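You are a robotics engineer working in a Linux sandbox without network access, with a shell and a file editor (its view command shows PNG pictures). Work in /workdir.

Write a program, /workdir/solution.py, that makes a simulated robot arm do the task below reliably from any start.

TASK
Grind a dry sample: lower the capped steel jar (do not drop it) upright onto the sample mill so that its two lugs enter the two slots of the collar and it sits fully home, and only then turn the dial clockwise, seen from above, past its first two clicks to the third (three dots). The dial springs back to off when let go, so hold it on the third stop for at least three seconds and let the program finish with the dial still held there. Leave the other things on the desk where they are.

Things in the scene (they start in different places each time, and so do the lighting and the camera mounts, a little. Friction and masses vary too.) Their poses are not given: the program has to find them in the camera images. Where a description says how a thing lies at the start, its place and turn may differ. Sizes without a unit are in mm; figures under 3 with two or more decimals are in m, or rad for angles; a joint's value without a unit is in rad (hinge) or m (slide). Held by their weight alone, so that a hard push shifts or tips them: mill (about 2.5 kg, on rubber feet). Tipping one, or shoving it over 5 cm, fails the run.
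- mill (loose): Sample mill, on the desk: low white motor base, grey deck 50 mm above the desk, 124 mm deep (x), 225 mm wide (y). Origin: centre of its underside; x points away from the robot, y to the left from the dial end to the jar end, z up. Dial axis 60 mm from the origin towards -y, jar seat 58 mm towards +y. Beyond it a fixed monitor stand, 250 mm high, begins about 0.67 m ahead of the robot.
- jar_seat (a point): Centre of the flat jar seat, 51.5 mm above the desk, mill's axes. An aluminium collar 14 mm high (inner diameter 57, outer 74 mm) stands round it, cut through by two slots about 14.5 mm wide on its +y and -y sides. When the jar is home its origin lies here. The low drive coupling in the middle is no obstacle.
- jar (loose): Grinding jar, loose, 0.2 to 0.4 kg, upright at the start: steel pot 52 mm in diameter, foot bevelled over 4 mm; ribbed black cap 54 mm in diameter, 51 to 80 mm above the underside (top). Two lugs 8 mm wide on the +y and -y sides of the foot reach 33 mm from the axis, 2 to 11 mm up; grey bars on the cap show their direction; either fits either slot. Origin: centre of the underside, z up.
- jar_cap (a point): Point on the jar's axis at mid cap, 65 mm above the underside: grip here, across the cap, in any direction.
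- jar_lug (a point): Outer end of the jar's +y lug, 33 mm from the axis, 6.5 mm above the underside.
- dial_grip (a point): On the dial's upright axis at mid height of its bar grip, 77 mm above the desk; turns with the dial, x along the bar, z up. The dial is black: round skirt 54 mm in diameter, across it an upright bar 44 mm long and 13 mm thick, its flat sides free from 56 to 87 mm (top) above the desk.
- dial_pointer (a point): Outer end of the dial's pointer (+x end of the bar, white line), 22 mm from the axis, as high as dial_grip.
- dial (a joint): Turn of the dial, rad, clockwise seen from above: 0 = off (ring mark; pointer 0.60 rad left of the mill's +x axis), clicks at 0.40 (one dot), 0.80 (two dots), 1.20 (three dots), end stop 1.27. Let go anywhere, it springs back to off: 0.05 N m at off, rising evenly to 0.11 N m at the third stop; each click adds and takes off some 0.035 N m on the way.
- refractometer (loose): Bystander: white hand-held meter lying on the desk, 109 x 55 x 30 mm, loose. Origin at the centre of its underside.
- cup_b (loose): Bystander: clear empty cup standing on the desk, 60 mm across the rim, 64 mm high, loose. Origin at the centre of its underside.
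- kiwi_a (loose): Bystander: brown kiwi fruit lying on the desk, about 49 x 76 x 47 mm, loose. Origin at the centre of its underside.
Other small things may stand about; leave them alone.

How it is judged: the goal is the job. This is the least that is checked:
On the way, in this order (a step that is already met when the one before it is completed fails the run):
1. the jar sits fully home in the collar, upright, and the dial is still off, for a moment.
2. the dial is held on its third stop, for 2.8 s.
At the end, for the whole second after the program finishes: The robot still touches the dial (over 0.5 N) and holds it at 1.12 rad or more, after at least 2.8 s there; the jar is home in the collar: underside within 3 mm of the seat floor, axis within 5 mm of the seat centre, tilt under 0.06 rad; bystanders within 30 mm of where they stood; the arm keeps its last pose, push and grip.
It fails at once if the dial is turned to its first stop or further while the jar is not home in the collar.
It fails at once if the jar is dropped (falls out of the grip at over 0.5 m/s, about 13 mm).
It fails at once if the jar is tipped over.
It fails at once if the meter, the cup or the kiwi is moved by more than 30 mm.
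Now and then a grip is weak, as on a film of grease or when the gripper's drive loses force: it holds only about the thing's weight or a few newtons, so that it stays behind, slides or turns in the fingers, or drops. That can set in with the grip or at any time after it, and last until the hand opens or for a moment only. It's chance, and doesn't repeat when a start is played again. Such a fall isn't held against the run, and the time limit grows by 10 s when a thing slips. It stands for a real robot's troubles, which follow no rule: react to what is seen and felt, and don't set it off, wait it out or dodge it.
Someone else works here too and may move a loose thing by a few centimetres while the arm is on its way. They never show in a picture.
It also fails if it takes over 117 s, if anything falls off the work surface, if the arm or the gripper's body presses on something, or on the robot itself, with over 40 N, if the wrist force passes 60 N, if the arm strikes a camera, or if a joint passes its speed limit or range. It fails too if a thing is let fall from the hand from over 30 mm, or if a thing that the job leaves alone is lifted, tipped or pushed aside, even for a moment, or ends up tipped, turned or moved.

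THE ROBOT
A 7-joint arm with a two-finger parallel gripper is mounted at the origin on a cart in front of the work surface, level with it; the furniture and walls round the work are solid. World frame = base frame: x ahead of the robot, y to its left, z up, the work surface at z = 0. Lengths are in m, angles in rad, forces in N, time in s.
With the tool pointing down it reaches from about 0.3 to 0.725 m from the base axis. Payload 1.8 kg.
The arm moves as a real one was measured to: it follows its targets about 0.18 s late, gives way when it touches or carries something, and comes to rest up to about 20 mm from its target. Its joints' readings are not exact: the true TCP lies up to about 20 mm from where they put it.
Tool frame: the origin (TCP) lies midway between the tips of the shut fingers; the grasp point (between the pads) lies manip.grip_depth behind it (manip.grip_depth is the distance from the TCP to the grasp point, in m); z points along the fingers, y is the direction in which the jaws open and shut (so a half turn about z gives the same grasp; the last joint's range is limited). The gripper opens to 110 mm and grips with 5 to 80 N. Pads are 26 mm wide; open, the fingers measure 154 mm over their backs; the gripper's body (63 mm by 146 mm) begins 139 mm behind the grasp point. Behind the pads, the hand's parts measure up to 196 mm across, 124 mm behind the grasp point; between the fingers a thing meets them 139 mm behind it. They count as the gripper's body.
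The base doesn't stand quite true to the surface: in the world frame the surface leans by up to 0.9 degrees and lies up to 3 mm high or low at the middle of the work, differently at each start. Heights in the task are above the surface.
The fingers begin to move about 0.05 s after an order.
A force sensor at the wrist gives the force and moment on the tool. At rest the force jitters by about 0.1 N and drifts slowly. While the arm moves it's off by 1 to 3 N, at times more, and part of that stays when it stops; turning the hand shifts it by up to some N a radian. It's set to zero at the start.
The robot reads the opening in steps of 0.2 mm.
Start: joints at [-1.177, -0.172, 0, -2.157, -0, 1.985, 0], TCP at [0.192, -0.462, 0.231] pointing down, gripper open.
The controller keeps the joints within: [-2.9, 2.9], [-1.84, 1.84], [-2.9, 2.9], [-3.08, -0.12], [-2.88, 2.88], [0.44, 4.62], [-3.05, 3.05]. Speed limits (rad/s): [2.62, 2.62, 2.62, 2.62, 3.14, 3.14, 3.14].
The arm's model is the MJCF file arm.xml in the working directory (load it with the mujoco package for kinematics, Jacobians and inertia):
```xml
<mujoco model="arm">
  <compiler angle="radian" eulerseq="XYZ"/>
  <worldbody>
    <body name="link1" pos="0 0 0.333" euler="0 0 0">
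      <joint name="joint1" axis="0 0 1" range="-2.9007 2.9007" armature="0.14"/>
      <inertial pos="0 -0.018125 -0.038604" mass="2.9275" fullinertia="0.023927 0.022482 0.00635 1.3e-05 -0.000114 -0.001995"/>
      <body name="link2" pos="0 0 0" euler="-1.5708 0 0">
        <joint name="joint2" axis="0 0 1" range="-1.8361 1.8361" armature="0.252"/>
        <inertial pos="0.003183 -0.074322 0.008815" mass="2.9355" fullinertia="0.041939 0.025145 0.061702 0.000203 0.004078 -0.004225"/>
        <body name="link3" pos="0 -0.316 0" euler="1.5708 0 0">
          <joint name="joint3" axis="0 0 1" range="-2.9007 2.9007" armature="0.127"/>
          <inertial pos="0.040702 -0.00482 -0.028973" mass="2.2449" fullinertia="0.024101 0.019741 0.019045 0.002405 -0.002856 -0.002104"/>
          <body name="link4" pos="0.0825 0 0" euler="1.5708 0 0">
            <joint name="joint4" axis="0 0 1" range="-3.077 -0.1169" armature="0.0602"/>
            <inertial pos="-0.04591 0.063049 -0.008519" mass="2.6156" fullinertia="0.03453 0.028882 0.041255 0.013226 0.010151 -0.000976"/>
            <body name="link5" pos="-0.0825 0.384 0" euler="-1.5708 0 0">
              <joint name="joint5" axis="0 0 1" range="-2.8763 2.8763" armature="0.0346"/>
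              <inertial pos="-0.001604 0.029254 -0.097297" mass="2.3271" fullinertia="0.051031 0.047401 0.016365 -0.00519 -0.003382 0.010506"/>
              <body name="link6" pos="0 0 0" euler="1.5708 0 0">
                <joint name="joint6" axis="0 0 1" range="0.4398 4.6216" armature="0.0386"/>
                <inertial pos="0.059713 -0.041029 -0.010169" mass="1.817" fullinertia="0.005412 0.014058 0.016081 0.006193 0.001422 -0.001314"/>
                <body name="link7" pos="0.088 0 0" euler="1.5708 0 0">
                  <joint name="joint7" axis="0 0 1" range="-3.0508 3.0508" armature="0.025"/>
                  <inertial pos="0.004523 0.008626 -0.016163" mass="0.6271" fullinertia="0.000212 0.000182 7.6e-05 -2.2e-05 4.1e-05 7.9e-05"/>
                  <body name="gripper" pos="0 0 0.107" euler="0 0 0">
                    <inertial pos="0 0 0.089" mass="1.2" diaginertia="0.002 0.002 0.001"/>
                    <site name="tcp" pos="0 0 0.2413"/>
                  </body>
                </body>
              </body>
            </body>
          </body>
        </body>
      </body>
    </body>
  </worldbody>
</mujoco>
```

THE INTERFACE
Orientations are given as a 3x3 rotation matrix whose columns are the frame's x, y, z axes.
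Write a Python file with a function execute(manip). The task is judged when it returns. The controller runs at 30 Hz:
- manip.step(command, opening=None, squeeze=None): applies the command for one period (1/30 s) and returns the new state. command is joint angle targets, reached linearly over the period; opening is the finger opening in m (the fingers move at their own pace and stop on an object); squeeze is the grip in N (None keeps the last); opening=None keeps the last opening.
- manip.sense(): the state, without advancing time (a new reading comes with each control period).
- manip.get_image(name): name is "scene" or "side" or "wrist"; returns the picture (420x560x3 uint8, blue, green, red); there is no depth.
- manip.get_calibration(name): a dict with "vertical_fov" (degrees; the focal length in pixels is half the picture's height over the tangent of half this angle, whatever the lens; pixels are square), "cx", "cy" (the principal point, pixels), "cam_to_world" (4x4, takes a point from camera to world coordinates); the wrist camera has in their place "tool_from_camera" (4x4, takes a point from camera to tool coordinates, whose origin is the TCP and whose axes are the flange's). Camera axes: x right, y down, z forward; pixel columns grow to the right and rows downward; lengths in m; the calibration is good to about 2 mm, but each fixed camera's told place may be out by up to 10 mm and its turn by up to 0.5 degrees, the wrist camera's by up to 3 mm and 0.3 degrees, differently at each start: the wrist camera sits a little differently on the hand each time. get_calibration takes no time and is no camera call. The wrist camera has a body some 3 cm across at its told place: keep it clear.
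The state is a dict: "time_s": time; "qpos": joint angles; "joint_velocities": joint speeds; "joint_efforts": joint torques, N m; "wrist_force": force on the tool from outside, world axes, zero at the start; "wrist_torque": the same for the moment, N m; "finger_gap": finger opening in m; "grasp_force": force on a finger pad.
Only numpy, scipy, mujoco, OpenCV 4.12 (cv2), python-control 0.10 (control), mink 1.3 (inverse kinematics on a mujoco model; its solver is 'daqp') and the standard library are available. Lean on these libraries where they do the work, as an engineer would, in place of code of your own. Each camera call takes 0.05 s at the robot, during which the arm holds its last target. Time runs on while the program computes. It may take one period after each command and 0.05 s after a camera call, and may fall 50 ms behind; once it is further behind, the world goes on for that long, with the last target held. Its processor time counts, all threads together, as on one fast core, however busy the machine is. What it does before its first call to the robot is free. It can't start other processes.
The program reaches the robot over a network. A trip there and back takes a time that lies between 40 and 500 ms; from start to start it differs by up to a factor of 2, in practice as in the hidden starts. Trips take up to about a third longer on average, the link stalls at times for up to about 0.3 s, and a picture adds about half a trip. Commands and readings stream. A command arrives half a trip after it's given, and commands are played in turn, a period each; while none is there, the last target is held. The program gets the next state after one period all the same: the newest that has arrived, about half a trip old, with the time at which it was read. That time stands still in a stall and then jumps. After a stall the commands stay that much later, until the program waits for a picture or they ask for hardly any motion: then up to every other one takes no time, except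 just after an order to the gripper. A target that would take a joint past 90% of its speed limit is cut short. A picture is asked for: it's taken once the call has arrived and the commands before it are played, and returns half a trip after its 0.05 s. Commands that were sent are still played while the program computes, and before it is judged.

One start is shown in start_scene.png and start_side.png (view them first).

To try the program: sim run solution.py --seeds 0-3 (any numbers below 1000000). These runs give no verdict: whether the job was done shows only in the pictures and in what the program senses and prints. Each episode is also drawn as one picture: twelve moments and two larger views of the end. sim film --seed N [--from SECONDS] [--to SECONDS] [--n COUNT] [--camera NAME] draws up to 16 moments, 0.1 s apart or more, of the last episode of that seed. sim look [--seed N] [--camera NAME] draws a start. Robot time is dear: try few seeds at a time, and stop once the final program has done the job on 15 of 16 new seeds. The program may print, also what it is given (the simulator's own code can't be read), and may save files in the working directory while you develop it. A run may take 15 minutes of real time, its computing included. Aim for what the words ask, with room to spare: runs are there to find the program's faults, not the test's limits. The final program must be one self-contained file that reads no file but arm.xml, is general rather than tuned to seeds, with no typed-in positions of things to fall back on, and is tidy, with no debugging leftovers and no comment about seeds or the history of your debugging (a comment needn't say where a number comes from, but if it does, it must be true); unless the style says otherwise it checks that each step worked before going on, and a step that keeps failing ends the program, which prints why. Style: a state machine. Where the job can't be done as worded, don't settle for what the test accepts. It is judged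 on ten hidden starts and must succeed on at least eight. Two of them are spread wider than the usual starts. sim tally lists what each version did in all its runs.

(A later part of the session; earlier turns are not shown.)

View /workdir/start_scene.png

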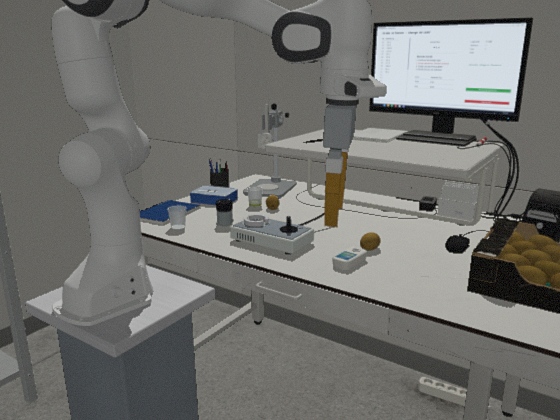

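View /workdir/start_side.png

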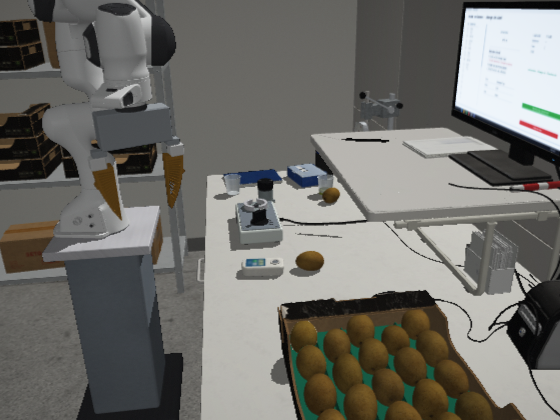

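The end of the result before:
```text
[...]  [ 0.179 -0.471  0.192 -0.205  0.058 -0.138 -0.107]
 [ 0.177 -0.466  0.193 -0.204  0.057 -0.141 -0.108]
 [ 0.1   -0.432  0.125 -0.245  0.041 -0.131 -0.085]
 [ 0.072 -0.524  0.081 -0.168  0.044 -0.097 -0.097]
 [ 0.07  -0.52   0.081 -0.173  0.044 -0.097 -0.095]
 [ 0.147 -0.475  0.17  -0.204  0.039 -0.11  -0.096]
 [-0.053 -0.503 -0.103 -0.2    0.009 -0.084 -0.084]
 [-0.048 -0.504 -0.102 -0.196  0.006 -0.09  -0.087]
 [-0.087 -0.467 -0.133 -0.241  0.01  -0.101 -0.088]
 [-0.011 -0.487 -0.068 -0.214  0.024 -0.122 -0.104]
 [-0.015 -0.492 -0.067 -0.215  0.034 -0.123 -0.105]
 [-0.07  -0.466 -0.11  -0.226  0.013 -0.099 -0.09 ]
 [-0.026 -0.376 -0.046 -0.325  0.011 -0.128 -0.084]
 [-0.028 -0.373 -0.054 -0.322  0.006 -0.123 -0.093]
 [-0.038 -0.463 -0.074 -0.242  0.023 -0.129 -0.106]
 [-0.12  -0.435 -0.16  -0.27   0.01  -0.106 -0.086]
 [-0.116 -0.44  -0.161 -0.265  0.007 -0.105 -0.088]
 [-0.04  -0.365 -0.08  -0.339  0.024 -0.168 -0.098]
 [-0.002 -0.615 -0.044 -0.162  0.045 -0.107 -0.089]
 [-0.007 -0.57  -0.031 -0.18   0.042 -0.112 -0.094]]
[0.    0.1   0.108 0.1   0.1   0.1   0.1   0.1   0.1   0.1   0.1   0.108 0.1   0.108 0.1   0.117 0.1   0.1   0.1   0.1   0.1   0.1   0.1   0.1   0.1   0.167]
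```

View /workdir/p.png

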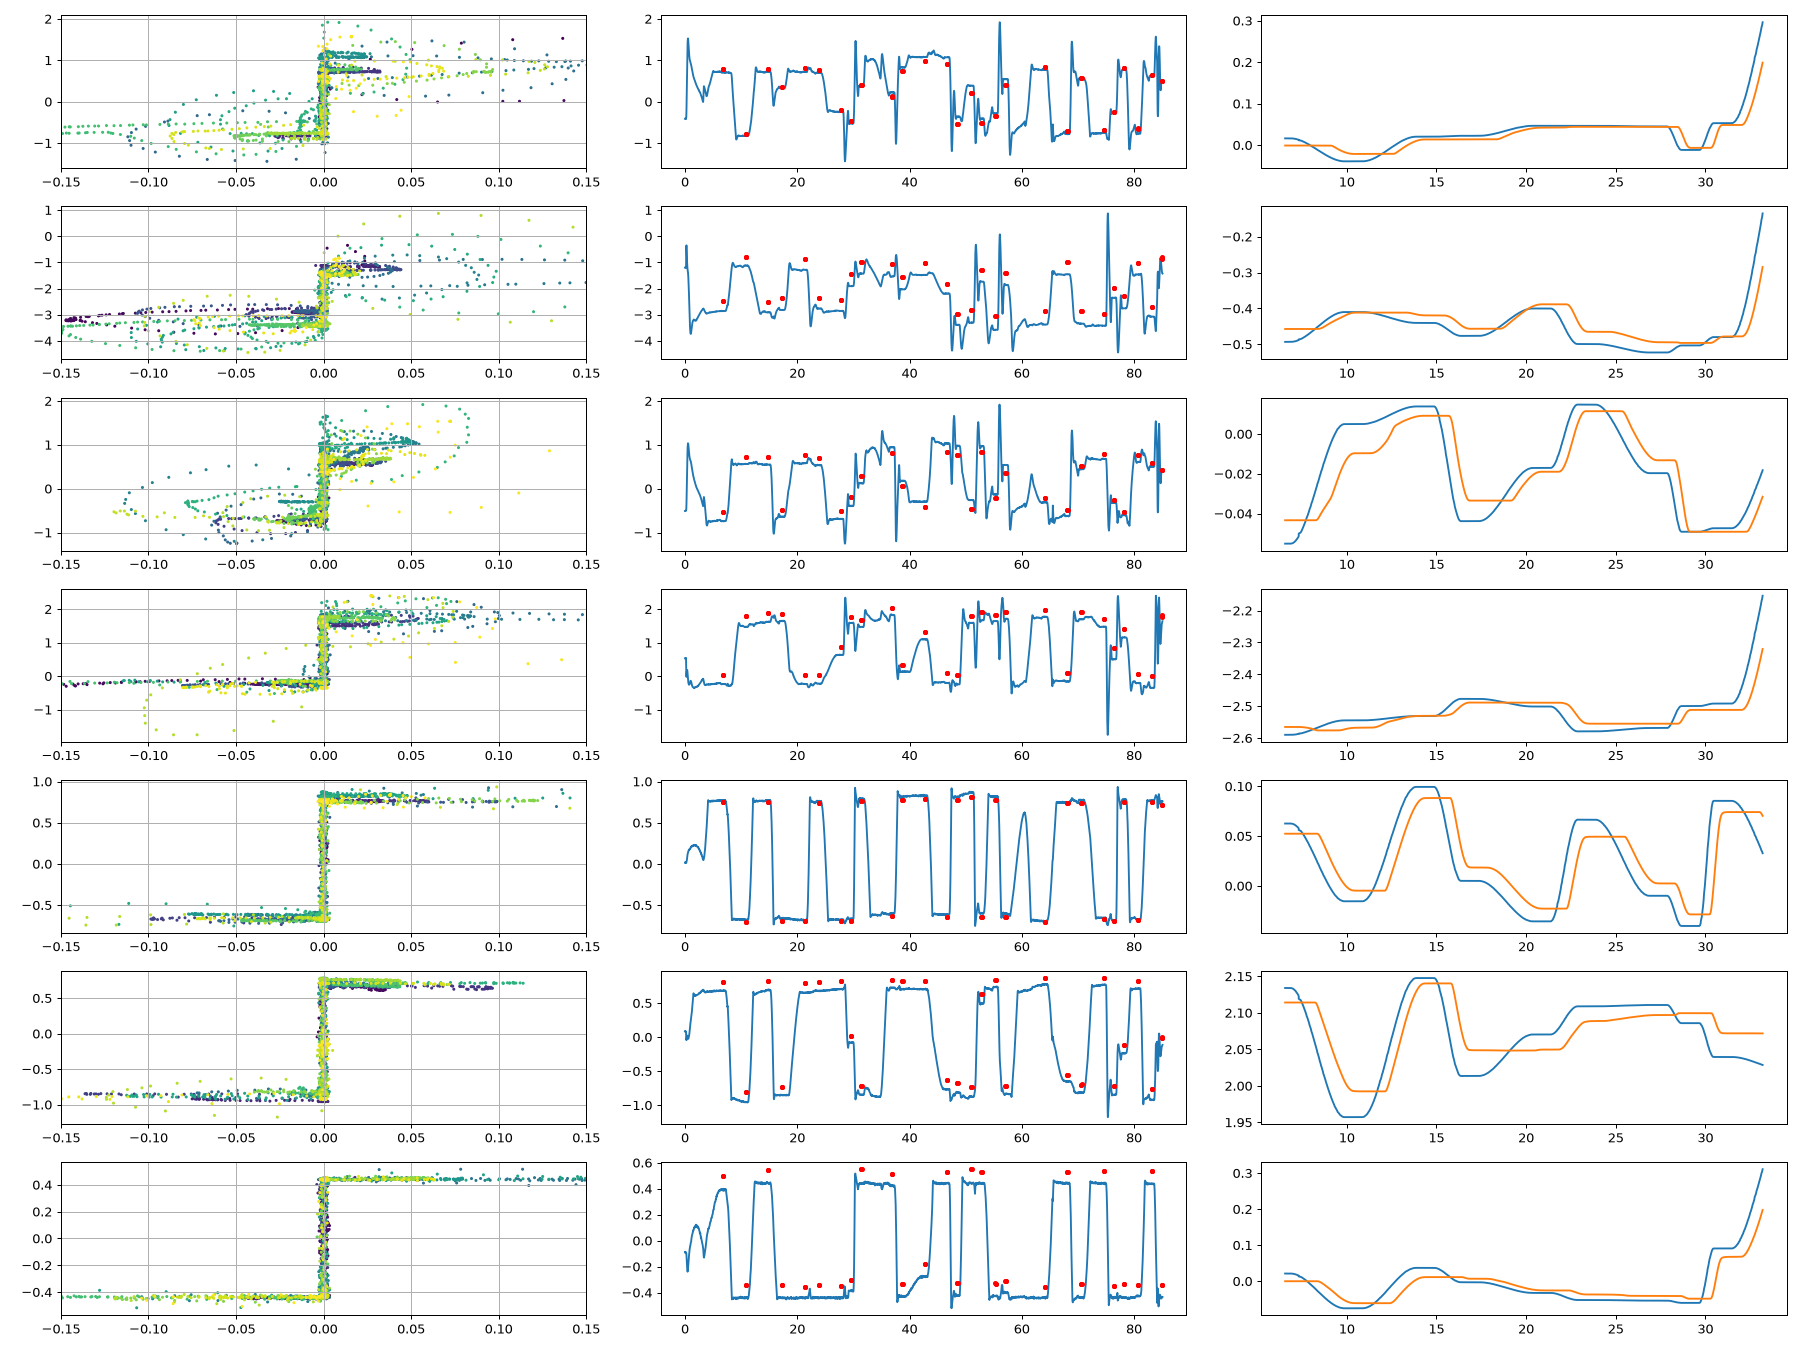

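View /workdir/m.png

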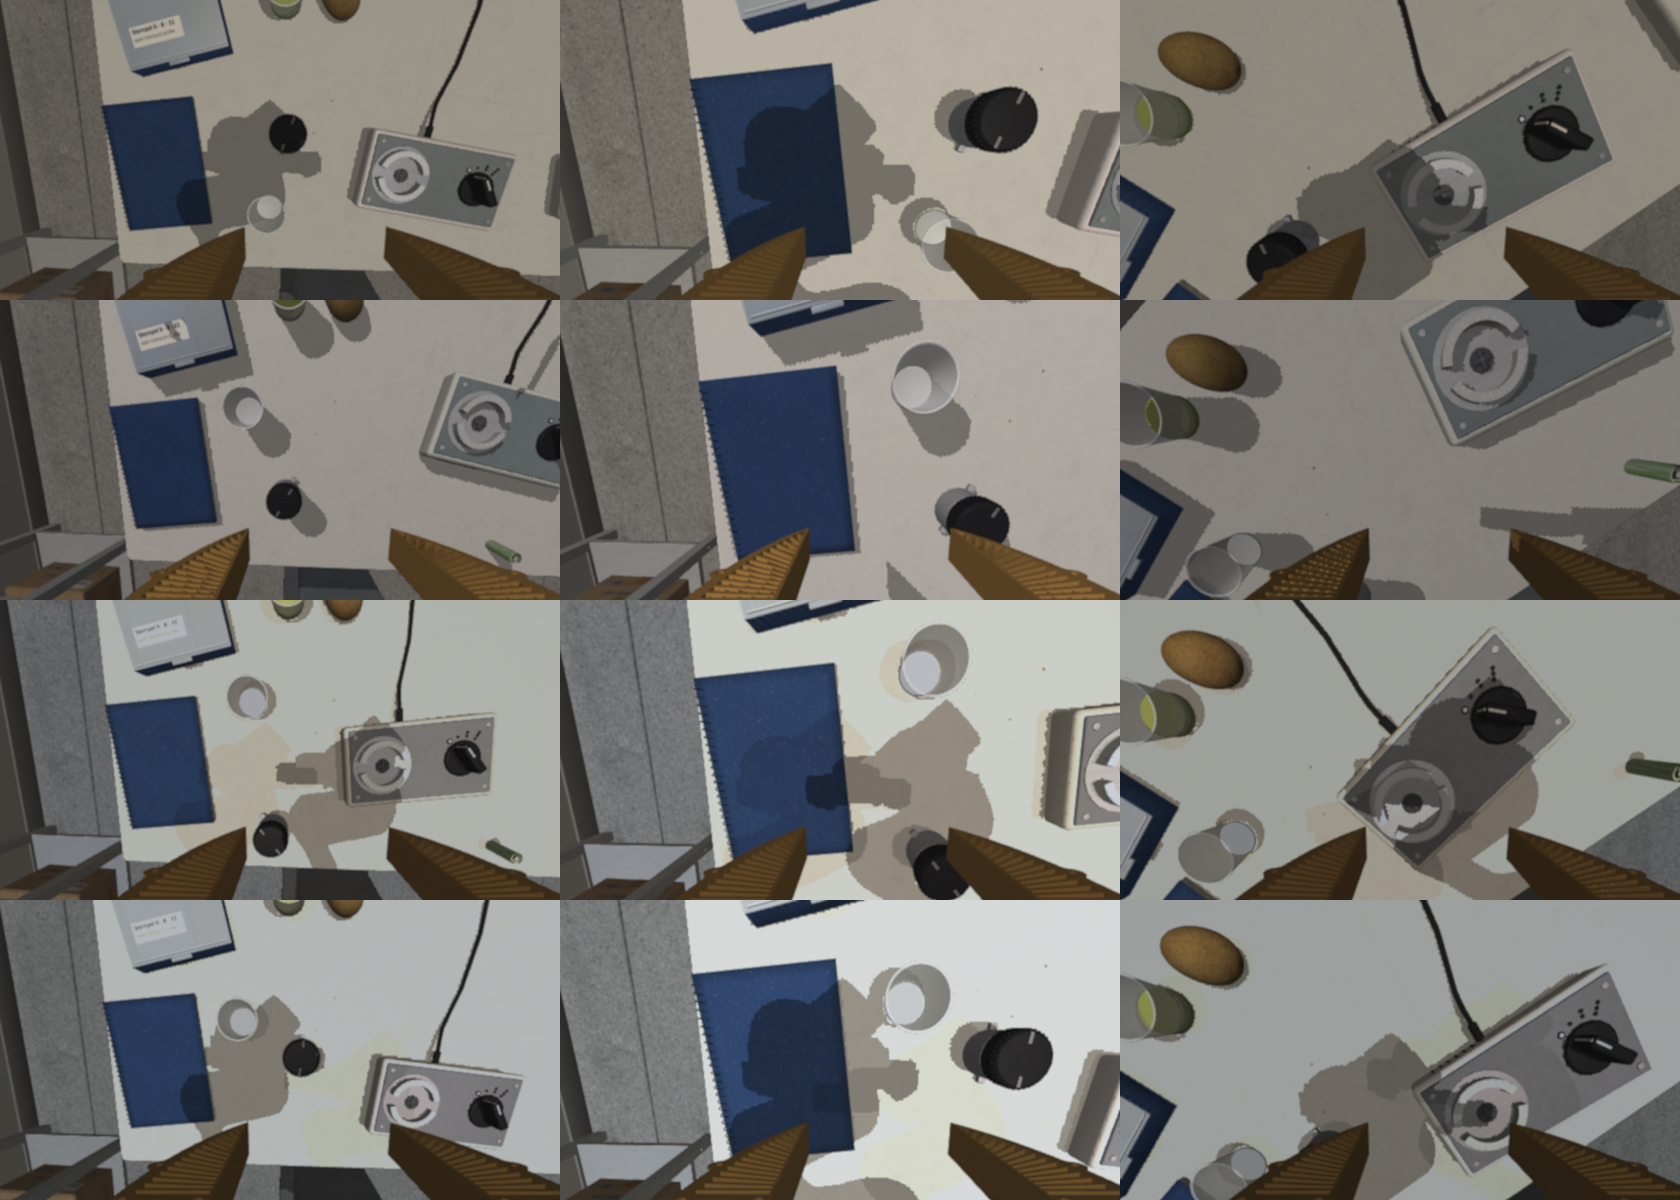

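```bash
cd /workdir; cat > vis0.py <<'E'
import cv2,numpy as np,pickle,glob,time
from scipy.spatial.transform import Rotation as Rot
from scipy.optimize import least_squares
from probe1 import fk
np.set_printoptions(precision=3,suppress=True,linewidth=200)
def pose(p=(0,0,0),rv=(0,0,0)):
    T=np.eye(4);T[:3,:3]=Rot.from_rotvec(rv).as_matrix();T[:3,3]=p;return T
def tool(q):
    p,R=fk(q);T=np.eye(4);T[:3,:3]=R;T[:3,3]=p;return T
def ap(T,P): return P@T[:3,:3].T+T[:3,3]
class View:
    def __init__(s,im,q,cal):
        s.im=im;s.q=q;s.cal=cal;s.cam=tool(q)@cal['tool_from_camera'];s.f=210/np.tan(np.radians(cal['vertical_fov'])/2);s.c=np.array([cal['cx'],cal['cy']]);s.k=0
        s.g=im.astype(np.float32).mean(2)
        b,g,r=cv2.split(cv2.blur(im,(3,3)).astype(np.float32));m=(r>1.7*b)&(r-b>14);m[300:]=1
        s.hid=cv2.dilate(m.astype(np.uint8),np.ones((7,7))).astype(np.float32)
    def proj(s,P):
        c=ap(np.linalg.inv(s.cam),P);n=c[...,:2]/c[...,2:];return s.c+s.f*n*(1+s.k*(n*n).sum(-1,keepdims=True))
def samp(im,uv,b=None):
    return cv2.remap(im,uv.astype(np.float32),None,cv2.INTER_CUBIC if b is None else cv2.INTER_NEAREST,borderMode=cv2.BORDER_REPLICATE if b is None else cv2.BORDER_CONSTANT,borderValue=b or 0)
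G0=dict(hx=56,hy=106.5,rp=43,rc=10,zc=52,ro=37,ri=28.5,rs=27,zs0=50.5,zs1=56,zp=51.5,zo=65.5)
def mill_model(g,eye):
    P=[];N=[];I=[]
    def add(p,n): P.append(p);N.append(np.broadcast_to(n,p.shape));I.append(np.full(len(p),len(I)))
    for s in(-1,1):
        t=np.linspace(-100,100,40);add(np.c_[t*0+s*g['hx'],t,t*0+50],[s,0,0])
        t=np.linspace(-50,50,24);add(np.c_[t,t*0+s*g['hy'],t*0+50],[0,s,0])
    def circ(y,r,z,sg,n,slot=False,z0=None):
        a=(np.arange(n)+.5)*2*np.pi/n;d=np.c_[np.cos(a),np.sin(a),a*0]
        if slot:d=d[abs(d[:,0])>.35]
        p=d*r+[0,y,z]
        if z0 is not None:p[((eye*1000-(d*27+[0,y,56]))*d).sum(1)>0,2]=z0
        add(p,d*sg)
    circ(58,g['rp'],g['zp'],-1,36);circ(58,g['rc'],g['zc'],1,20);circ(58,g['ro'],g['zo'],-1,40,True);circ(58,g['ri'],g['zo'],1,36,True);circ(-60,g['rs'],g['zs1'],1,40,z0=g['zs0'])
    return np.vstack(P)/1000,np.vstack(N).astype(float),np.hstack(I)
def search(v):
    r=.002;X,Y=np.meshgrid(np.arange(.2,.76,r),np.arange(-.4,.4,r));uv=v.proj(np.dstack([X,Y,X*0+.051]))
    L=cv2.GaussianBlur(np.log(np.maximum(samp(v.g,uv),0)+10),(0,0),1.2);gr=np.dstack(np.gradient(L)[::-1]);gr/=np.linalg.norm(gr,axis=2,keepdims=True)+.02;gr*=1-samp(v.hid,uv,1)[...,None]
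    P,N,I=mill_model(G0,np.array([0,0,1.]));k=P[:,2]<.06;P=P[k];N=N[k];best=(-1,)
    for yaw in np.arange(-.8,.8,.04):
        T=pose(rv=(0,0,yaw));ij=np.round(ap(T,P)[:,:2]/r).astype(int)+62;t=np.zeros((125,125,2),np.float32);t[ij[:,1],ij[:,0]]=ap(T,N)[:,:2]
        _,m,_,l=cv2.minMaxLoc(cv2.matchTemplate(gr,t,cv2.TM_CCORR))
        if m/len(P)>best[0]:best=(m/len(P),pose((X[0,l[0]+62],Y[l[1]+62,0],0),(0,0,yaw)))
    return best
def edges(v,T,P,N,reach):
    uv=v.proj(ap(T,P));tg=v.proj(ap(T,P+1e-4*np.cross([0,0,1],N)))-uv;n=np.c_[tg[:,1],-tg[:,0]];n/=np.linalg.norm(n,axis=1,keepdims=True)
    n*=np.sign(((v.proj(ap(T,P+1e-4*N))-uv)*n).sum(1))[:,None]
    o=np.arange(-reach-1,reach+1.01,.25);pts=uv[:,None]+o[None,:,None]*n[:,None];t=np.c_[n[:,1],-n[:,0]][:,None]
    pr=sum(samp(v.g,pts+k*t) for k in(-1,0,1))/3;d=pr[:,6:]-pr[:,:-6];o=o[3:-3];i=d.argmax(1);a=np.arange(len(P));ic=np.clip(i,1,len(o)-2)
    l,c,r=d[a,ic-1],d[a,ic],d[a,ic+1];off=o[ic]+.125*(r-l)/np.maximum(2*c-l-r,1e-6)
    ok=(i==ic)&(c>.05*pr[a,ic+3]+1.5)&(samp(v.hid,pts,1).max(1)==0)
    return uv+off[:,None]*n,n,ok
def fit(v,T,g,tilt=.03):
    T0=T.copy();x=np.zeros(6)
    for reach in(6,4,2,1.5):
        P,N,I=mill_model(g,(np.linalg.inv(T)@v.cam)[:3,3]);e,n,ok=edges(v,T,P,N,reach)
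        f=lambda x:np.r_[((v.proj(ap(T0@pose(x[:3],x[3:]),P[ok]))-e[ok])*n[ok]).sum(1),.3*x/[.05,.05,.02,tilt,tilt,.3]]
        x=least_squares(f,x,loss='cauchy',f_scale=reach/5,x_scale=[1,1,1,10,10,10]).x;T=T0@pose(x[:3],x[3:])
    return T,e,n,ok,f(x)[:-6]
if __name__=='__main__':
  out={}
  for fn in sorted(glob.glob('data/p[13]*')):
    cal,shots,log=pickle.load(open(fn,'rb'));print(fn);out[fn]=[]
    for ims,s in shots:
        v=View(ims['wrist'],s['qpos'],cal['wrist']);t=time.time();sc,T=search(v);t=time.time()-t
        if sc<.2: print('   ',sc);continue
        T,e,n,ok,r=fit(v,T,G0);print('%.2f %.2f'%(sc,t),ap(T,np.array([0,0,.05]))*1000,Rot.from_matrix(T[:3,:3]).as_rotvec(),ok.sum(),(abs(r)<.7).sum(),np.median(abs(r)).round(2))
        out[fn].append((ims['wrist'],s['qpos'],cal['wrist'],T))
  pickle.dump(out,open('data/fits.pkl','wb'))
E
python vis0.py
```

```text
data/p1_285814.pkl
0.78 0.45 [ 515.622 -176.584   57.169] [-0.008  0.024 -0.216] 276 224 0.25
0.57 0.41 [ 522.793 -172.893   62.693] [-0.039  0.    -0.22 ] 221 183 0.25
0.21 0.41 [537.664 171.488  56.521] [-0.007 -0.032  0.732] 47 30 0.35
0.23 0.47 [450.126 236.795  54.414] [ 0.004 -0.024  0.373] 38 25 0.43
0.30 0.45 [ 521.394 -168.23    61.35 ] [-0.039 -0.02  -0.207] 116 89 0.19
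0.55 0.41 [ 519.603 -167.82    63.162] [-0.033 -0.053 -0.204] 184 143 0.24
    0.16987596239362443
0.38 0.49 [ 521.236 -165.009   66.68 ] [-0.04  -0.067 -0.203] 145 121 0.16
0.38 0.47 [ 520.457 -167.193   65.005] [-0.053 -0.005 -0.21 ] 173 124 0.38
data/p3_66137861.pkl
0.81 0.42 [492.861 -91.526  51.413] [-0.029 -0.03  -0.158] 270 218 0.25
0.77 0.49 [496.172 -90.312  51.655] [-0.031 -0.02  -0.16 ] 274 216 0.24
    0.19699665478297643
0.20 0.47 [594.456 205.836  51.741] [ 0.047  0.065 -0.387] 30 14 0.82
0.64 0.44 [492.616 -82.761  58.11 ] [-0.001  0.004 -0.151] 219 153 0.33
0.81 0.41 [492.94  -83.597  53.925] [-0.012 -0.045 -0.15 ] 258 181 0.26
0.54 0.42 [498.448 -81.82   60.62 ] [-0.039 -0.063 -0.143] 176 139 0.29
0.65 0.45 [489.962 -86.801  50.689] [-0.014  0.016 -0.15 ] 195 139 0.19
0.55 0.45 [491.464 -84.385  56.392] [-0.008  0.007 -0.151] 181 147 0.2
data/p3_70179213.pkl
0.70 0.48 [ 569.721 -197.762   53.075] [-0.044 -0.028 -0.216] 263 204 0.2
0.55 0.48 [ 572.628 -195.347   59.729] [-0.065 -0.01  -0.22 ] 215 175 0.28
    0.1915012768336705
0.21 0.40 [470.701 225.233  44.051] [-0.184 -0.074  0.03 ] 38 21 0.46
0.35 0.49 [ 570.833 -188.098   62.472] [-0.106 -0.032 -0.203] 146 100 0.34
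0.51 0.46 [ 569.326 -185.383   59.452] [-0.048 -0.069 -0.2  ] 193 157 0.23
0.20 0.50 [394.059   2.202  47.497] [ 0.025  0.088 -0.023] 45 35 0.21
0.49 0.43 [ 568.468 -188.944   59.716] [-0.046  0.008 -0.213] 179 138 0.23
0.48 0.41 [ 570.373 -187.532   60.286] [-0.052 -0.062 -0.198] 170 142 0.25
data/p3_73753378.pkl
0.82 0.41 [523.469 -61.962  53.288] [-0.032 -0.073  0.119] 256 210 0.19
0.74 0.43 [526.648 -60.181  54.64 ] [-0.037 -0.033  0.119] 267 207 0.25
0.23 0.44 [435.002 237.499  49.453] [ 0.079  0.09  -0.538] 35 27 0.2
    0.19725775718688965
0.73 0.48 [523.326 -53.568  54.132] [-0.042 -0.023  0.129] 241 165 0.27
0.82 0.50 [522.378 -53.243  53.785] [-0.024 -0.038  0.128] 253 192 0.3
0.62 0.45 [526.322 -50.664  61.511] [-0.041 -0.078  0.132] 178 142 0.27
0.75 0.42 [521.039 -55.814  52.521] [-0.027 -0.054  0.129] 208 163 0.23
0.69 0.42 [521.95  -54.469  53.753] [-0.036 -0.026  0.128] 224 165 0.23
data/p3_74915520.pkl
0.74 0.45 [ 455.094 -113.558   51.824] [-0.016 -0.049 -0.103] 242 197 0.27
0.65 0.42 [ 458.221 -110.084   55.603] [-0.004 -0.029 -0.104] 234 183 0.2
0.25 0.43 [544.453 220.771  55.635] [-0.035  0.045 -0.142] 51 29 0.6
0.22 0.47 [551.696 213.481  47.   ] [ 0.128  0.025 -0.272] 45 29 0.36
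0.53 0.44 [ 455.13  -106.19    52.967] [-0.013 -0.036 -0.094] 170 139 0.21
0.74 0.43 [ 452.705 -107.717   51.846] [-0.011 -0.035 -0.092] 240 178 0.24
0.47 0.43 [ 453.576 -105.698   56.867] [-0.013 -0.103 -0.09 ] 162 106 0.23
0.50 0.48 [ 453.763 -106.78    54.431] [-0.044 -0.064 -0.085] 177 120 0.4
0.30 0.46 [ 454.625 -105.918   56.531] [-0.001  0.014 -0.095] 107 95 0.19
```

```bash
cd /workdir; cat > ba.py <<'E'
from vis0 import *
out=pickle.load(open('data/fits.pkl','rb'));S=[]
for fn,l in out.items():
    vs=[[View(im,q,c),T] for im,q,c,T in l if np.linalg.norm(T[:2,3]-l[0][3][:2,3])<.03];S.append(vs)
keys=list(G0);g=dict(G0);ns=len(S)
sg=np.array([3,3,3,3,3,.3,.3,.5,2,2,.3,.3]);sp=np.r_[.2,.03,2,2,[.002]*3,[.003]*3,[.01]*7,1,1,.002,.01,.01,1]
x=np.zeros(len(keys)+ns*len(sp));T0=[pose((*vs[0][1][:2,3],0),(0,0,np.arctan2(vs[0][1][1,0],vs[0][1][0,0]))) for vs in S]
def setv(x,i):
    y=x[len(keys)+i*len(sp):][:len(sp)]*sp
    for v,_ in S[i]:
        v.k=y[0];v.f=210/np.tan(np.radians(v.cal['vertical_fov'])/2)*(1+y[1]);v.c=np.array([v.cal['cx'],v.cal['cy']])+y[2:4];v.cam=tool(v.q+y[10:17])@v.cal['tool_from_camera']@pose(y[4:7],y[7:10])
    return T0[i]@pose(y[17:20],y[20:23]),y
for it in range(3):
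    obs=[]
    for vs in S:
        o=[]
        for vt in vs:
            T,e,n,ok,r=fit(vt[0],vt[1],g);o.append((e,n,ok,(np.linalg.inv(T)@vt[0].cam)[:3,3]))
        obs.append(o)
    def part(x,i):
        g={k:G0[k]+x[j]*sg[j] for j,k in enumerate(keys)};T,_=setv(x,i)
        return np.hstack([((v.proj(ap(T,mill_model(g,eye)[0][ok]))-e[ok])*n[ok]).sum(1) for (v,_),(e,n,ok,eye) in zip(S[i],obs[i])])
    for k in range(8):
        H=np.eye(len(x));b=x.copy()
        for i in range(ns):
            r=part(x,i);J=np.zeros((len(r),len(x)))
            for j in list(range(len(keys)))+list(range(len(keys)+i*len(sp),len(keys)+(i+1)*len(sp))):
                xx=x.copy();xx[j]+=1e-5;J[:,j]=(part(xx,i)-r)/1e-5
            w=1/(1+(r/(.3 if it or k>2 else 20))**2)/.4**2;H+=J.T@(J*w[:,None]);b+=J.T@(w*r)
        x-=np.linalg.solve(H,b)
    g={k:round(float(G0[k]+x[j]*sg[j]),2) for j,k in enumerate(keys)};print(g)
    for i in range(ns):
        T,y=setv(x,i)
        for vt in S[i]:vt[1]=T
        if it==2:print(np.median(abs(part(x,i))).round(3),y[:4],'mount',y[4:10]*1000,'q',y[10:17]*1000,'mill',y[19:22]*1000)
print(np.sqrt(np.diag(np.linalg.inv(H)))[-len(sp):]*sp)
E
time python ba.py
```

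```text
{'hx': 55.13, 'hy': 105.75, 'rp': 43.64, 'rc': 10.68, 'zc': 54.95, 'ro': 37.14, 'ri': 28.46, 'rs': 26.31, 'zs0': 53.11, 'zs1': 55.32, 'zp': 53.49, 'zo': 67.67}
{'hx': 55.12, 'hy': 105.7, 'rp': 43.65, 'rc': 10.69, 'zc': 55.15, 'ro': 37.15, 'ri': 28.45, 'rs': 26.33, 'zs0': 53.23, 'zs1': 55.21, 'zp': 53.64, 'zo': 67.7}
{'hx': 55.12, 'hy': 105.7, 'rp': 43.66, 'rc': 10.69, 'zc': 55.15, 'ro': 37.15, 'ri': 28.45, 'rs': 26.34, 'zs0': 53.23, 'zs1': 55.19, 'zp': 53.65, 'zo': 67.69}
0.1 [-0.001 -0.004 -0.332 -1.395] mount [-0.814 -2.737  1.025  1.418 -0.09  -0.454] q [ -0.002   2.857   5.89  -10.348  27.904  -9.615  -4.701] mill [0.136 8.822 2.955]
0.1 [ 0.002 -0.007  0.06  -1.562] mount [ 1.291 -2.301  0.396  3.319  2.288 -0.481] q [ -0.      5.928   5.912  -4.28   29.553 -12.862  -7.2  ] mill [0.006 1.44  8.812]
0.125 [ 0.001 -0.004  0.082 -2.117] mount [-0.493 -2.911 -2.714  2.733 -3.851 -1.827] q [ -0.003  -1.453   7.68  -15.244  30.282  -8.093  -8.991] mill [-1.657 -2.751 -6.84 ]
0.126 [ 0.002 -0.003  0.516 -1.358] mount [ 1.127 -1.521 -0.322  2.874 -1.132 -1.434] q [ -0.003   3.386   5.213  -7.645  28.652 -10.986  -9.674] mill [-0.168 -3.118  1.672]
0.128 [ 0.004 -0.002  0.691 -0.644] mount [-0.099  2.097 -1.011  1.574 -1.075 -0.746] q [ -0.001   4.161   1.835  -6.927  25.955 -12.5    -6.696] mill [-1.311 11.116  0.919]
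[0.002 0.002 0.694 0.634 0.001 0.001 0.002 0.001 0.002 0.003 0.01  0.005 0.003 0.003 0.002 0.002 0.003 0.001 0.005 0.002 0.002 0.003 0.011]

real	0m21.859s
user	0m57.630s
sys	0m0.153s
```

```bash
cd /workdir; export OMP_NUM_THREADS=1 OPENBLAS_NUM_THREADS=1
sed -i 's/t\*0+50\]/t*0+g["zd"]]/g; s/zo=65.5)/zo=65.5,zd=49,cx=-.5,cy=-.5,q1=0,q2=0,q3=0,q4=0,q5=0,q6=0,q7=0)/' vis0.py
sed -e 's/sg=np.array(\[3,3,3,3,3,.3,.3,.5,2,2,.3,.3\]);sp=np.r_\[.2,.03,2,2,\[.002\]\*3,\[.003\]\*3,\[.01\]\*7/sg=np.array([3,3,3,3,3,.3,.3,.5,2,2,.03,.03,2,.3,.3]+[15]*7);sp=np.r_[1e-4,.003,.3,.3,[.0017]*3,[.003]*3,[.003]*7/' -e "s/+y\[2:4\];v.cam=tool(v.q+/+y[2:4]-.5+x[13:15]*.3;v.cam=tool(v.q+x[15:22]*.015+/" ba.py > ba2.py; python ba2.py
cat > ident3.py <<'E'
exec(open('ident2.py').read().split('f,a=plt')[0])
Js=np.array(Js);tc=np.arange(len(t))/30
for d in np.arange(.1,.3,.0167):
    Qd=np.array([np.interp(t-d,tc,Q[:,j]) for j in range(7)]).T
    y=E-g-np.einsum('nij,nj->ni',Ks,Qd-P)
    A=np.vstack([np.c_[-np.diag(v),-J[:3].T@J[:3]@v,-J[3:].T@J[3:]@v,np.eye(7)] for v,J in zip(V,Js)])
    x=np.linalg.lstsq(A,y.ravel(),rcond=None)[0];print(round(d,3),x,np.std(A@x-y.ravel()))
E
python ident3.py
cat > jarv.py <<'E'
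from vis0 import *
tiles=[]
for fn in sorted(glob.glob('data/p[13]*')):
    cal,shots,log=pickle.load(open(fn,'rb'))
    for i in (1,2,3,4):
        ims,s=shots[i];v=View(ims['wrist'],s['qpos']+np.array([0,3,5,-9,29,-11,-7])/1000,cal['wrist'])
        X,Y=np.meshgrid(np.arange(.34,.62,.001),np.arange(.06,.35,.001));L=samp(v.im.max(2).astype(np.float32),v.proj(np.dstack([X,Y,X*0+.08])))
        k=cv2.getStructuringElement(cv2.MORPH_ELLIPSE,(57,57)).astype(np.float32);l=cv2.minMaxLoc(cv2.filter2D(L,-1,k))[2];c=X[0,l[0]],Y[l[1],0];print(fn,c)
        X,Y=np.meshgrid(c[0]+np.arange(-.045,.045,.00025),c[1]+np.arange(-.045,.045,.00025));tiles.append(cv2.convertScaleAbs(samp(v.im,v.proj(np.dstack([X,Y,X*0+.08]))),alpha=1.7))
cv2.imwrite('m.png',np.hstack([np.vstack(tiles[i*4:i*4+4]) for i in range(5)]))
c=cal['side'];f=210/np.tan(np.radians(c['vertical_fov'])/2)
for u in [(368,208),(311,135)]:
    d=c['cam_to_world'][:3,:3]@[(u[0]-c['cx'])/f,(u[1]-c['cy'])/f,1];o=c['cam_to_world'][:3,3];print(o+d*(.25-o[2])/d[2])
E
python jarv.py
```

View /workdir/m.png

```text
{'hx': 55.1, 'hy': 105.66, 'rp': 43.58, 'rc': 10.66, 'zc': 52.72, 'ro': 37.11, 'ri': 28.42, 'rs': 26.29, 'zs0': 50.61, 'zs1': 52.79, 'zp': 51.5, 'zo': 65.51, 'zd': 47.53, 'cx': -0.42, 'cy': -0.73, 'q1': -0.02, 'q2': 6.14, 'q3': 6.05, 'q4': -5.61, 'q5': 29.41, 'q6': -12.53, 'q7': -9.44}
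{'hx': 55.1, 'hy': 105.64, 'rp': 43.61, 'rc': 10.68, 'zc': 52.85, 'ro': 37.12, 'ri': 28.43, 'rs': 26.33, 'zs0': 50.8, 'zs1': 52.62, 'zp': 51.5, 'zo': 65.5, 'zd': 47.5, 'cx': -0.41, 'cy': -0.73, 'q1': -0.02, 'q2': 6.35, 'q3': 6.39, 'q4': -5.79, 'q5': 29.44, 'q6': -12.27, 'q7': -9.39}
{'hx': 55.1, 'hy': 105.64, 'rp': 43.61, 'rc': 10.68, 'zc': 52.85, 'ro': 37.12, 'ri': 28.43, 'rs': 26.34, 'zs0': 50.81, 'zs1': 52.6, 'zp': 51.5, 'zo': 65.5, 'zd': 47.49, 'cx': -0.42, 'cy': -0.73, 'q1': -0.02, 'q2': 6.43, 'q3': 6.45, 'q4': -5.75, 'q5': 29.48, 'q6': -12.27, 'q7': -9.45}
0.095 [-0.    -0.002  0.023 -0.029] mount [-1.218 -2.283  1.141  1.935  1.022  1.872] q [-0.     0.733 -0.493 -0.616 -0.768  0.434  1.464] mill [1.271 7.349 3.393]
0.104 [ 0.    -0.005 -0.045 -0.17 ] mount [ 0.933 -2.231  0.75   2.098  1.742  0.424] q [-0.     0.304  0.892  2.582  0.985 -1.638  0.391] mill [ 1.644 -0.782 10.062]
0.124 [ 0.    -0.001  0.09  -0.06 ] mount [-0.968 -2.277 -1.968  1.969 -3.83  -1.357] q [-0.    -0.24   0.344 -2.002  1.02   0.581 -0.484] mill [-1.803 -5.582 -5.743]
0.128 [ 0.    -0.002  0.073 -0.042] mount [ 0.542 -1.299 -0.019  1.978 -2.015 -1.937] q [-0.    -0.206  0.126  0.024  0.53   0.198 -1.213] mill [ 1.089 -3.783  4.031]
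0.131 [ 0.    -0.002 -0.059  0.073] mount [-1.026  1.607 -0.102  0.854 -1.86  -0.615] q [-0.    -0.334 -0.611 -0.218 -0.588 -0.066 -0.536] mill [-0.241  8.13   4.018]
[0.    0.001 0.255 0.268 0.    0.    0.001 0.001 0.001 0.002 0.003 0.003 0.002 0.002 0.002 0.002 0.002 0.001 0.007 0.001 0.001 0.002 0.016]
0.1 [10.801  9.572 10.257  8.467  7.082  5.028  2.079 91.763  4.233 -0.013 -0.431 -0.083 -0.253  0.022 -0.121 -0.093] 0.4466478939927033
0.117 [10.044  9.331  9.828  8.114  6.691  4.713  1.966 85.791  4.02  -0.011 -0.432 -0.079 -0.251  0.022 -0.121 -0.094] 0.39506540197578116
0.133 [ 9.287  9.086  9.387  7.76   6.293  4.395  1.85  79.802  3.806 -0.009 -0.433 -0.076 -0.25   0.022 -0.12  -0.094] 0.3450840120091327
0.15 [ 8.541  8.813  8.876  7.392  5.854  4.057  1.726 73.716  3.584 -0.008 -0.434 -0.073 -0.248  0.023 -0.12  -0.095] 0.2996191713293977
0.167 [ 7.796  8.535  8.355  7.022  5.408  3.716  1.6   67.614  3.361 -0.006 -0.435 -0.07  -0.247  0.023 -0.119 -0.095] 0.256588016988068
0.183 [ 7.06   8.227  7.767  6.639  4.922  3.355  1.466 61.423  3.132 -0.005 -0.436 -0.067 -0.245  0.023 -0.119 -0.096] 0.219201168426071
0.2 [ 6.325  7.915  7.173  6.255  4.431  2.993  1.33  55.217  2.902 -0.004 -0.437 -0.065 -0.244  0.024 -0.119 -0.096] 0.18603864692532232
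0.217 [ 5.6    7.574  6.518  5.86   3.901  2.612  1.185 48.933  2.666 -0.004 -0.437 -0.063 -0.242  0.024 -0.118 -0.096] 0.16053105275095939
0.234 [ 4.876  7.228  5.857  5.463  3.366  2.228  1.039 42.636  2.429 -0.003 -0.438 -0.061 -0.241  0.024 -0.118 -0.097] 0.14250169069507007
0.25 [ 4.16   6.853  5.143  5.056  2.796  1.828  0.884 36.273  2.187 -0.002 -0.439 -0.06  -0.239  0.024 -0.118 -0.097] 0.13395962277791681
0.267 [ 3.445  6.473  4.426  4.648  2.223  1.427  0.728 29.899  1.943 -0.002 -0.44  -0.058 -0.238  0.025 -0.117 -0.097] 0.13443051692979563
0.284 [ 2.738  6.066  3.665  4.232  1.62   1.01   0.564 23.475  1.695 -0.001 -0.441 -0.057 -0.237  0.025 -0.117 -0.097] 0.14111856681412902
data/p1_285814.pkl (np.float64(0.5630000000000002), np.float64(0.11900000000000005))
data/p1_285814.pkl (np.float64(0.5640000000000003), np.float64(0.12300000000000005))
data/p1_285814.pkl (np.float64(0.5640000000000003), np.float64(0.12300000000000005))
data/p1_285814.pkl (np.float64(0.5640000000000003), np.float64(0.11700000000000005))
data/p3_66137861.pkl (np.float64(0.5450000000000002), np.float64(0.15900000000000009))
data/p3_66137861.pkl (np.float64(0.5460000000000003), np.float64(0.1630000000000001))
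data/p3_66137861.pkl (np.float64(0.5440000000000003), np.float64(0.1600000000000001))
data/p3_66137861.pkl (np.float64(0.5450000000000002), np.float64(0.15400000000000008))
data/p3_70179213.pkl (np.float64(0.4510000000000001), np.float64(0.15900000000000009))
data/p3_70179213.pkl (np.float64(0.4520000000000001), np.float64(0.1720000000000001))
data/p3_70179213.pkl (np.float64(0.4530000000000001), np.float64(0.1680000000000001))
data/p3_70179213.pkl (np.float64(0.4530000000000001), np.float64(0.15500000000000008))
data/p3_73753378.pkl (np.float64(0.39200000000000007), np.float64(0.1790000000000001))
data/p3_73753378.pkl (np.float64(0.4040000000000001), np.float64(0.19800000000000012))
data/p3_73753378.pkl (np.float64(0.4010000000000001), np.float64(0.19700000000000012))
data/p3_73753378.pkl (np.float64(0.34), np.float64(0.06))
data/p3_74915520.pkl (np.float64(0.5150000000000001), np.float64(0.13800000000000007))
data/p3_74915520.pkl (np.float64(0.5140000000000002), np.float64(0.14400000000000007))
data/p3_74915520.pkl (np.float64(0.5140000000000002), np.float64(0.14600000000000007))
data/p3_74915520.pkl (np.float64(0.5150000000000001), np.float64(0.13500000000000006))
[ 0.63  -0.629  0.25 ]
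[0.622 0.004 0.25 ]
```

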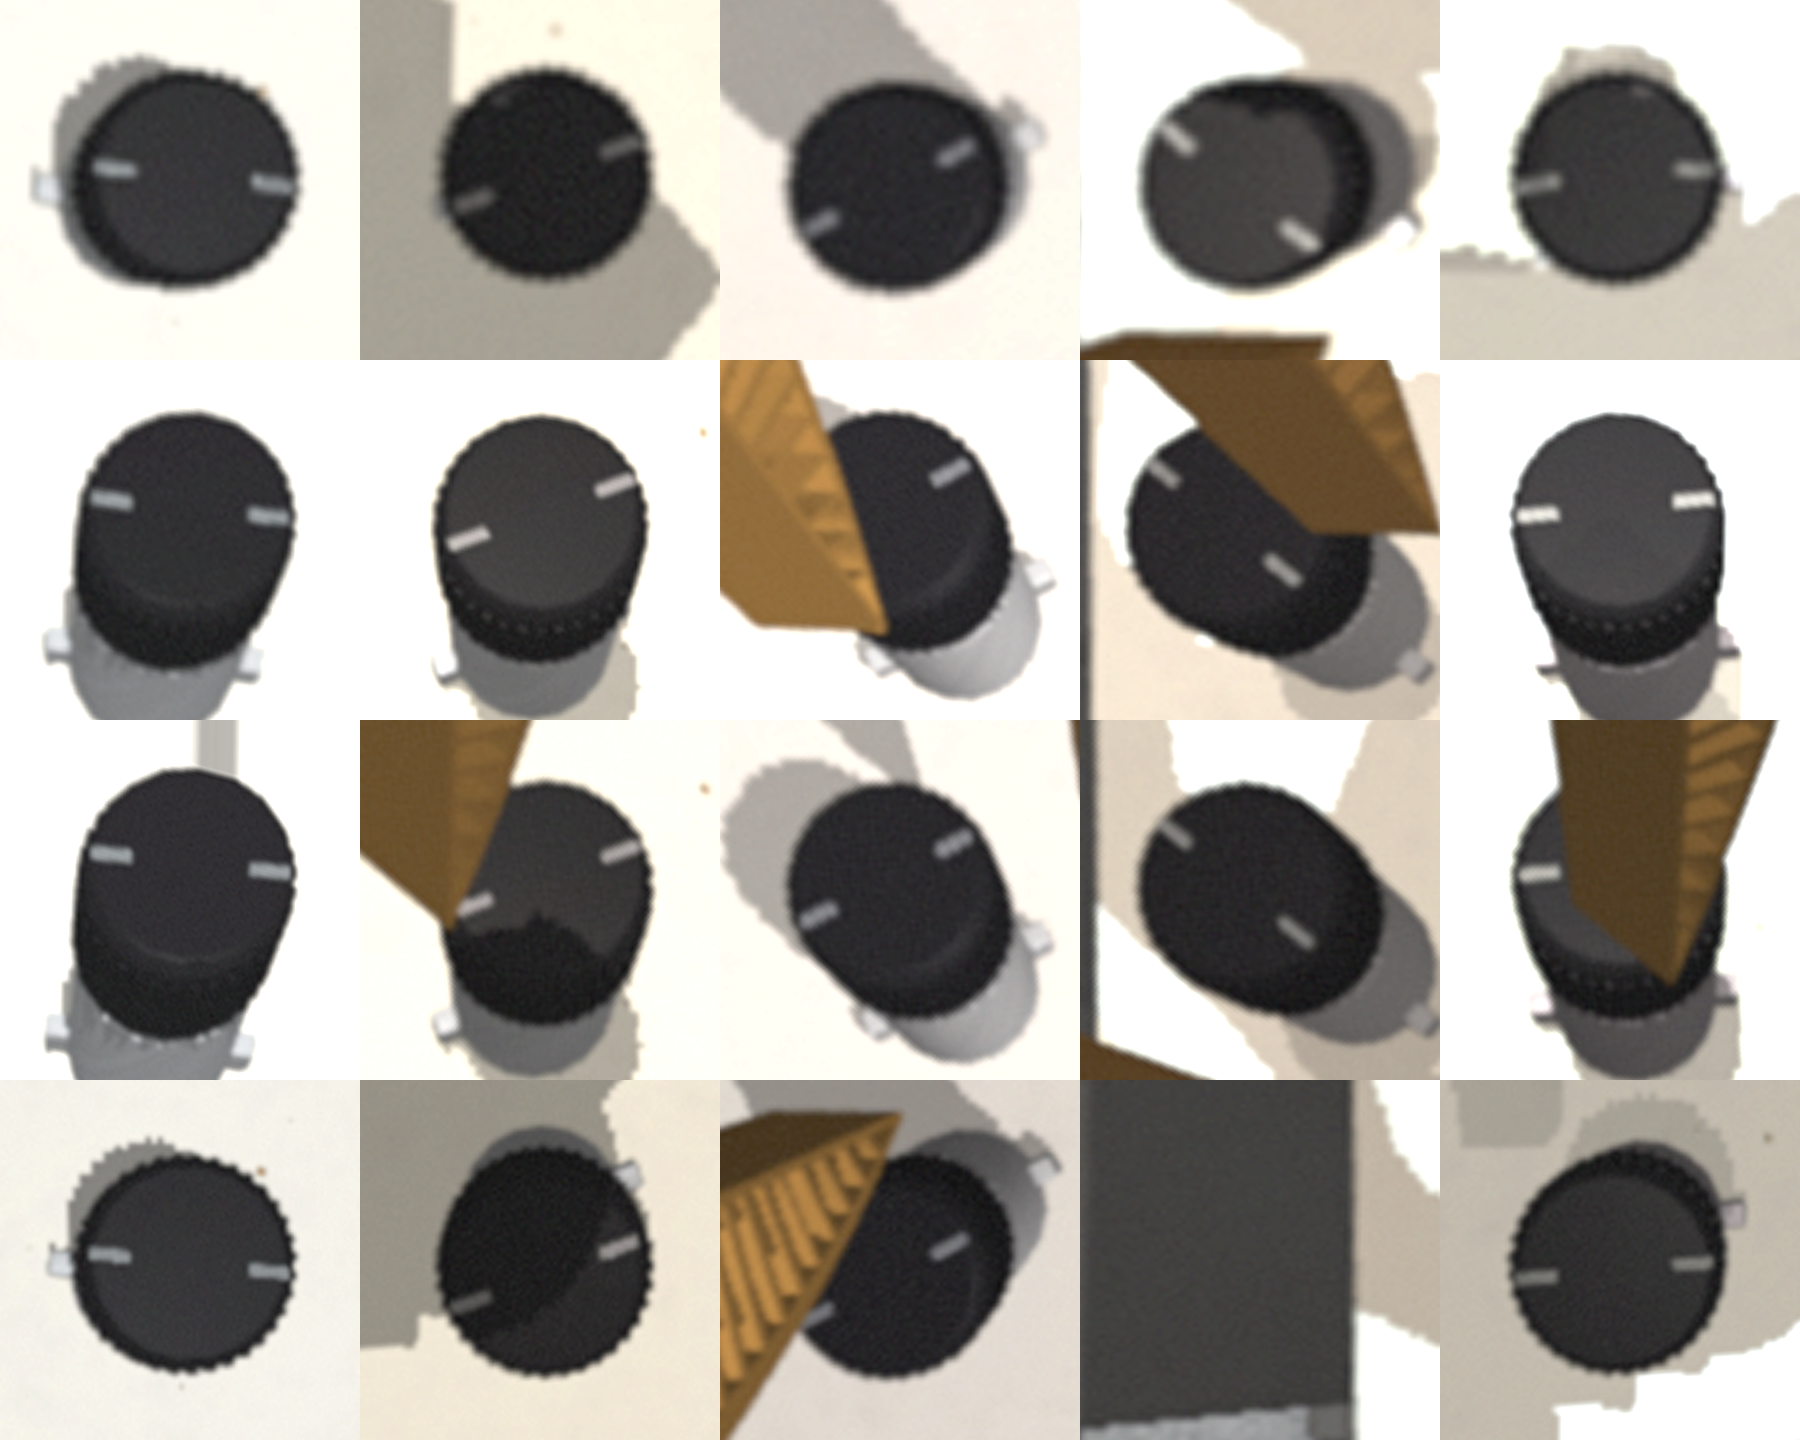

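```bash
cd /workdir; export OMP_NUM_THREADS=1 OPENBLAS_NUM_THREADS=1
cat > st.py <<'E'
from vis0 import *
cal,shots,log=pickle.load(open('data/p1_285814.pkl','rb'));o=[]
for n in('side','scene'):
    c=cal[n];f=210/np.tan(np.radians(c['vertical_fov'])/2);im=cv2.resize(shots[2][0][n],None,fx=2,fy=2,interpolation=cv2.INTER_CUBIC);print(c)
    for x,col in((.67,(0,0,255)),(.63,(0,255,0))):
        P=ap(np.linalg.inv(c['cam_to_world']),np.array([[x,y,.25] for y in np.arange(-.6,.31,.1)]));uv=(P[:,:2]/P[:,2:]*f+[c['cx'],c['cy']])*2
        for u in uv:cv2.circle(im,tuple(u.astype(int)),2,col,-1)
    o.append(im[100:650,300:1120])
cv2.imwrite('m.png',np.hstack(o))
E
python st.py
cat > ident4.py <<'E'
exec(open('ident2.py').read().split('f,a=plt')[0])
Js=np.array(Js);tc=np.arange(len(t))/30
Qd=np.array([np.interp(t-.255,tc,Q[:,j]) for j in range(7)]).T
Pu=np.array([np.interp(tc,t,P[:,j]) for j in range(7)]).T
A=savgol_filter(Pu,9,3,deriv=2,delta=1/30,axis=0);A=np.array([np.interp(t,tc,A[:,j]) for j in range(7)]).T
Dm=np.array([np.diag([4,6,5,5,3,2,1.])+J.T@np.diag([37,37,37,2,2,2.])@J for J in Js])
u=np.einsum('nij,nj->ni',Ks,Qd-P)-np.einsum('nij,nj->ni',Dm,V)
slow=(abs(A).max(1)<.15)&(abs(V).max(1)<.1)
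for lo,hi in((3,31),(35,55),(59,82)):
    k=slow&(t>lo)&(t<hi);up=np.array([np.median(u[k&(V[:,j]>.007),j]) for j in range(7)]);dn=np.array([np.median(u[k&(V[:,j]<-.007),j]) for j in range(7)])
    print('q',P[k].mean(0),'\n g',g[k].mean(0),'\n Jz',Js[k,2].mean(0),'\n fric',(up-dn)/2,'\n bias',(up+dn)/2)
E
python ident4.py
```

View /workdir/m.png

```text
{'vertical_fov': 45.46333886751308, 'cx': 277.78398284712637, 'cy': 201.33416752902312, 'cam_to_world': array([[ 0.991, -0.07 ,  0.111,  0.343],
       [-0.128, -0.35 ,  0.928, -1.507],
       [-0.026, -0.934, -0.356,  0.607],
       [ 0.   ,  0.   ,  0.   ,  1.   ]])}
{'vertical_fov': 45.71108935222545, 'cx': 281.37460969499335, 'cy': 208.3645082463265, 'cam_to_world': array([[ 0.56 , -0.275,  0.782, -0.647],
       [-0.828, -0.138,  0.544, -0.944],
       [-0.041, -0.952, -0.305,  0.526],
       [ 0.   ,  0.   ,  0.   ,  1.   ]])}
q [ 0.014 -0.442 -0.016 -2.534  0.022  2.073 -0.021] 
 g [  0.    -16.778  -0.219  24.597   0.72    2.606   0.   ] 
 Jz [ 0.    -0.399  0.002  0.46   0.001  0.086 -0.   ] 
 fric [0.796 0.853 0.65  0.897 0.712 0.885 0.441] 
 bias [-0.012 -1.643  0.125  0.931  0.023 -0.09   0.093]
q [ 0.466  0.116  0.008 -1.916  0.027  2.07   0.428] 
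 g [  0.    -36.938   0.114  25.043   0.737   2.75   -0.002] 
 Jz [ 0.    -0.59   0.     0.472  0.001  0.092 -0.   ] 
 fric [0.704 1.078 0.614 0.908 0.704   nan 0.433] 
 bias [ 0.297 -2.017  0.21   1.016  0.079    nan  0.086]
q [ 0.109 -0.182 -0.017 -2.259 -0.005  2.169  0.11 ] 
 g [  0.    -26.431  -0.071  24.977   0.691   2.913  -0.005] 
 Jz [ 0.    -0.497  0.002  0.473 -0.     0.097  0.   ] 
 fric [0.779 1.044 0.791 1.002 0.737 0.757 0.44 ] 
 bias [ 0.044 -1.848 -0.023  0.908  0.06   0.065  0.099]
numpy/_core/fromnumeric.py:3860: RuntimeWarning: Mean of empty slice.
  return _methods._mean(a, axis=axis, dtype=dtype,
numpy/_core/_methods.py:144: RuntimeWarning: invalid value encountered in scalar divide
  ret = ret.dtype.type(ret / rcount)
```

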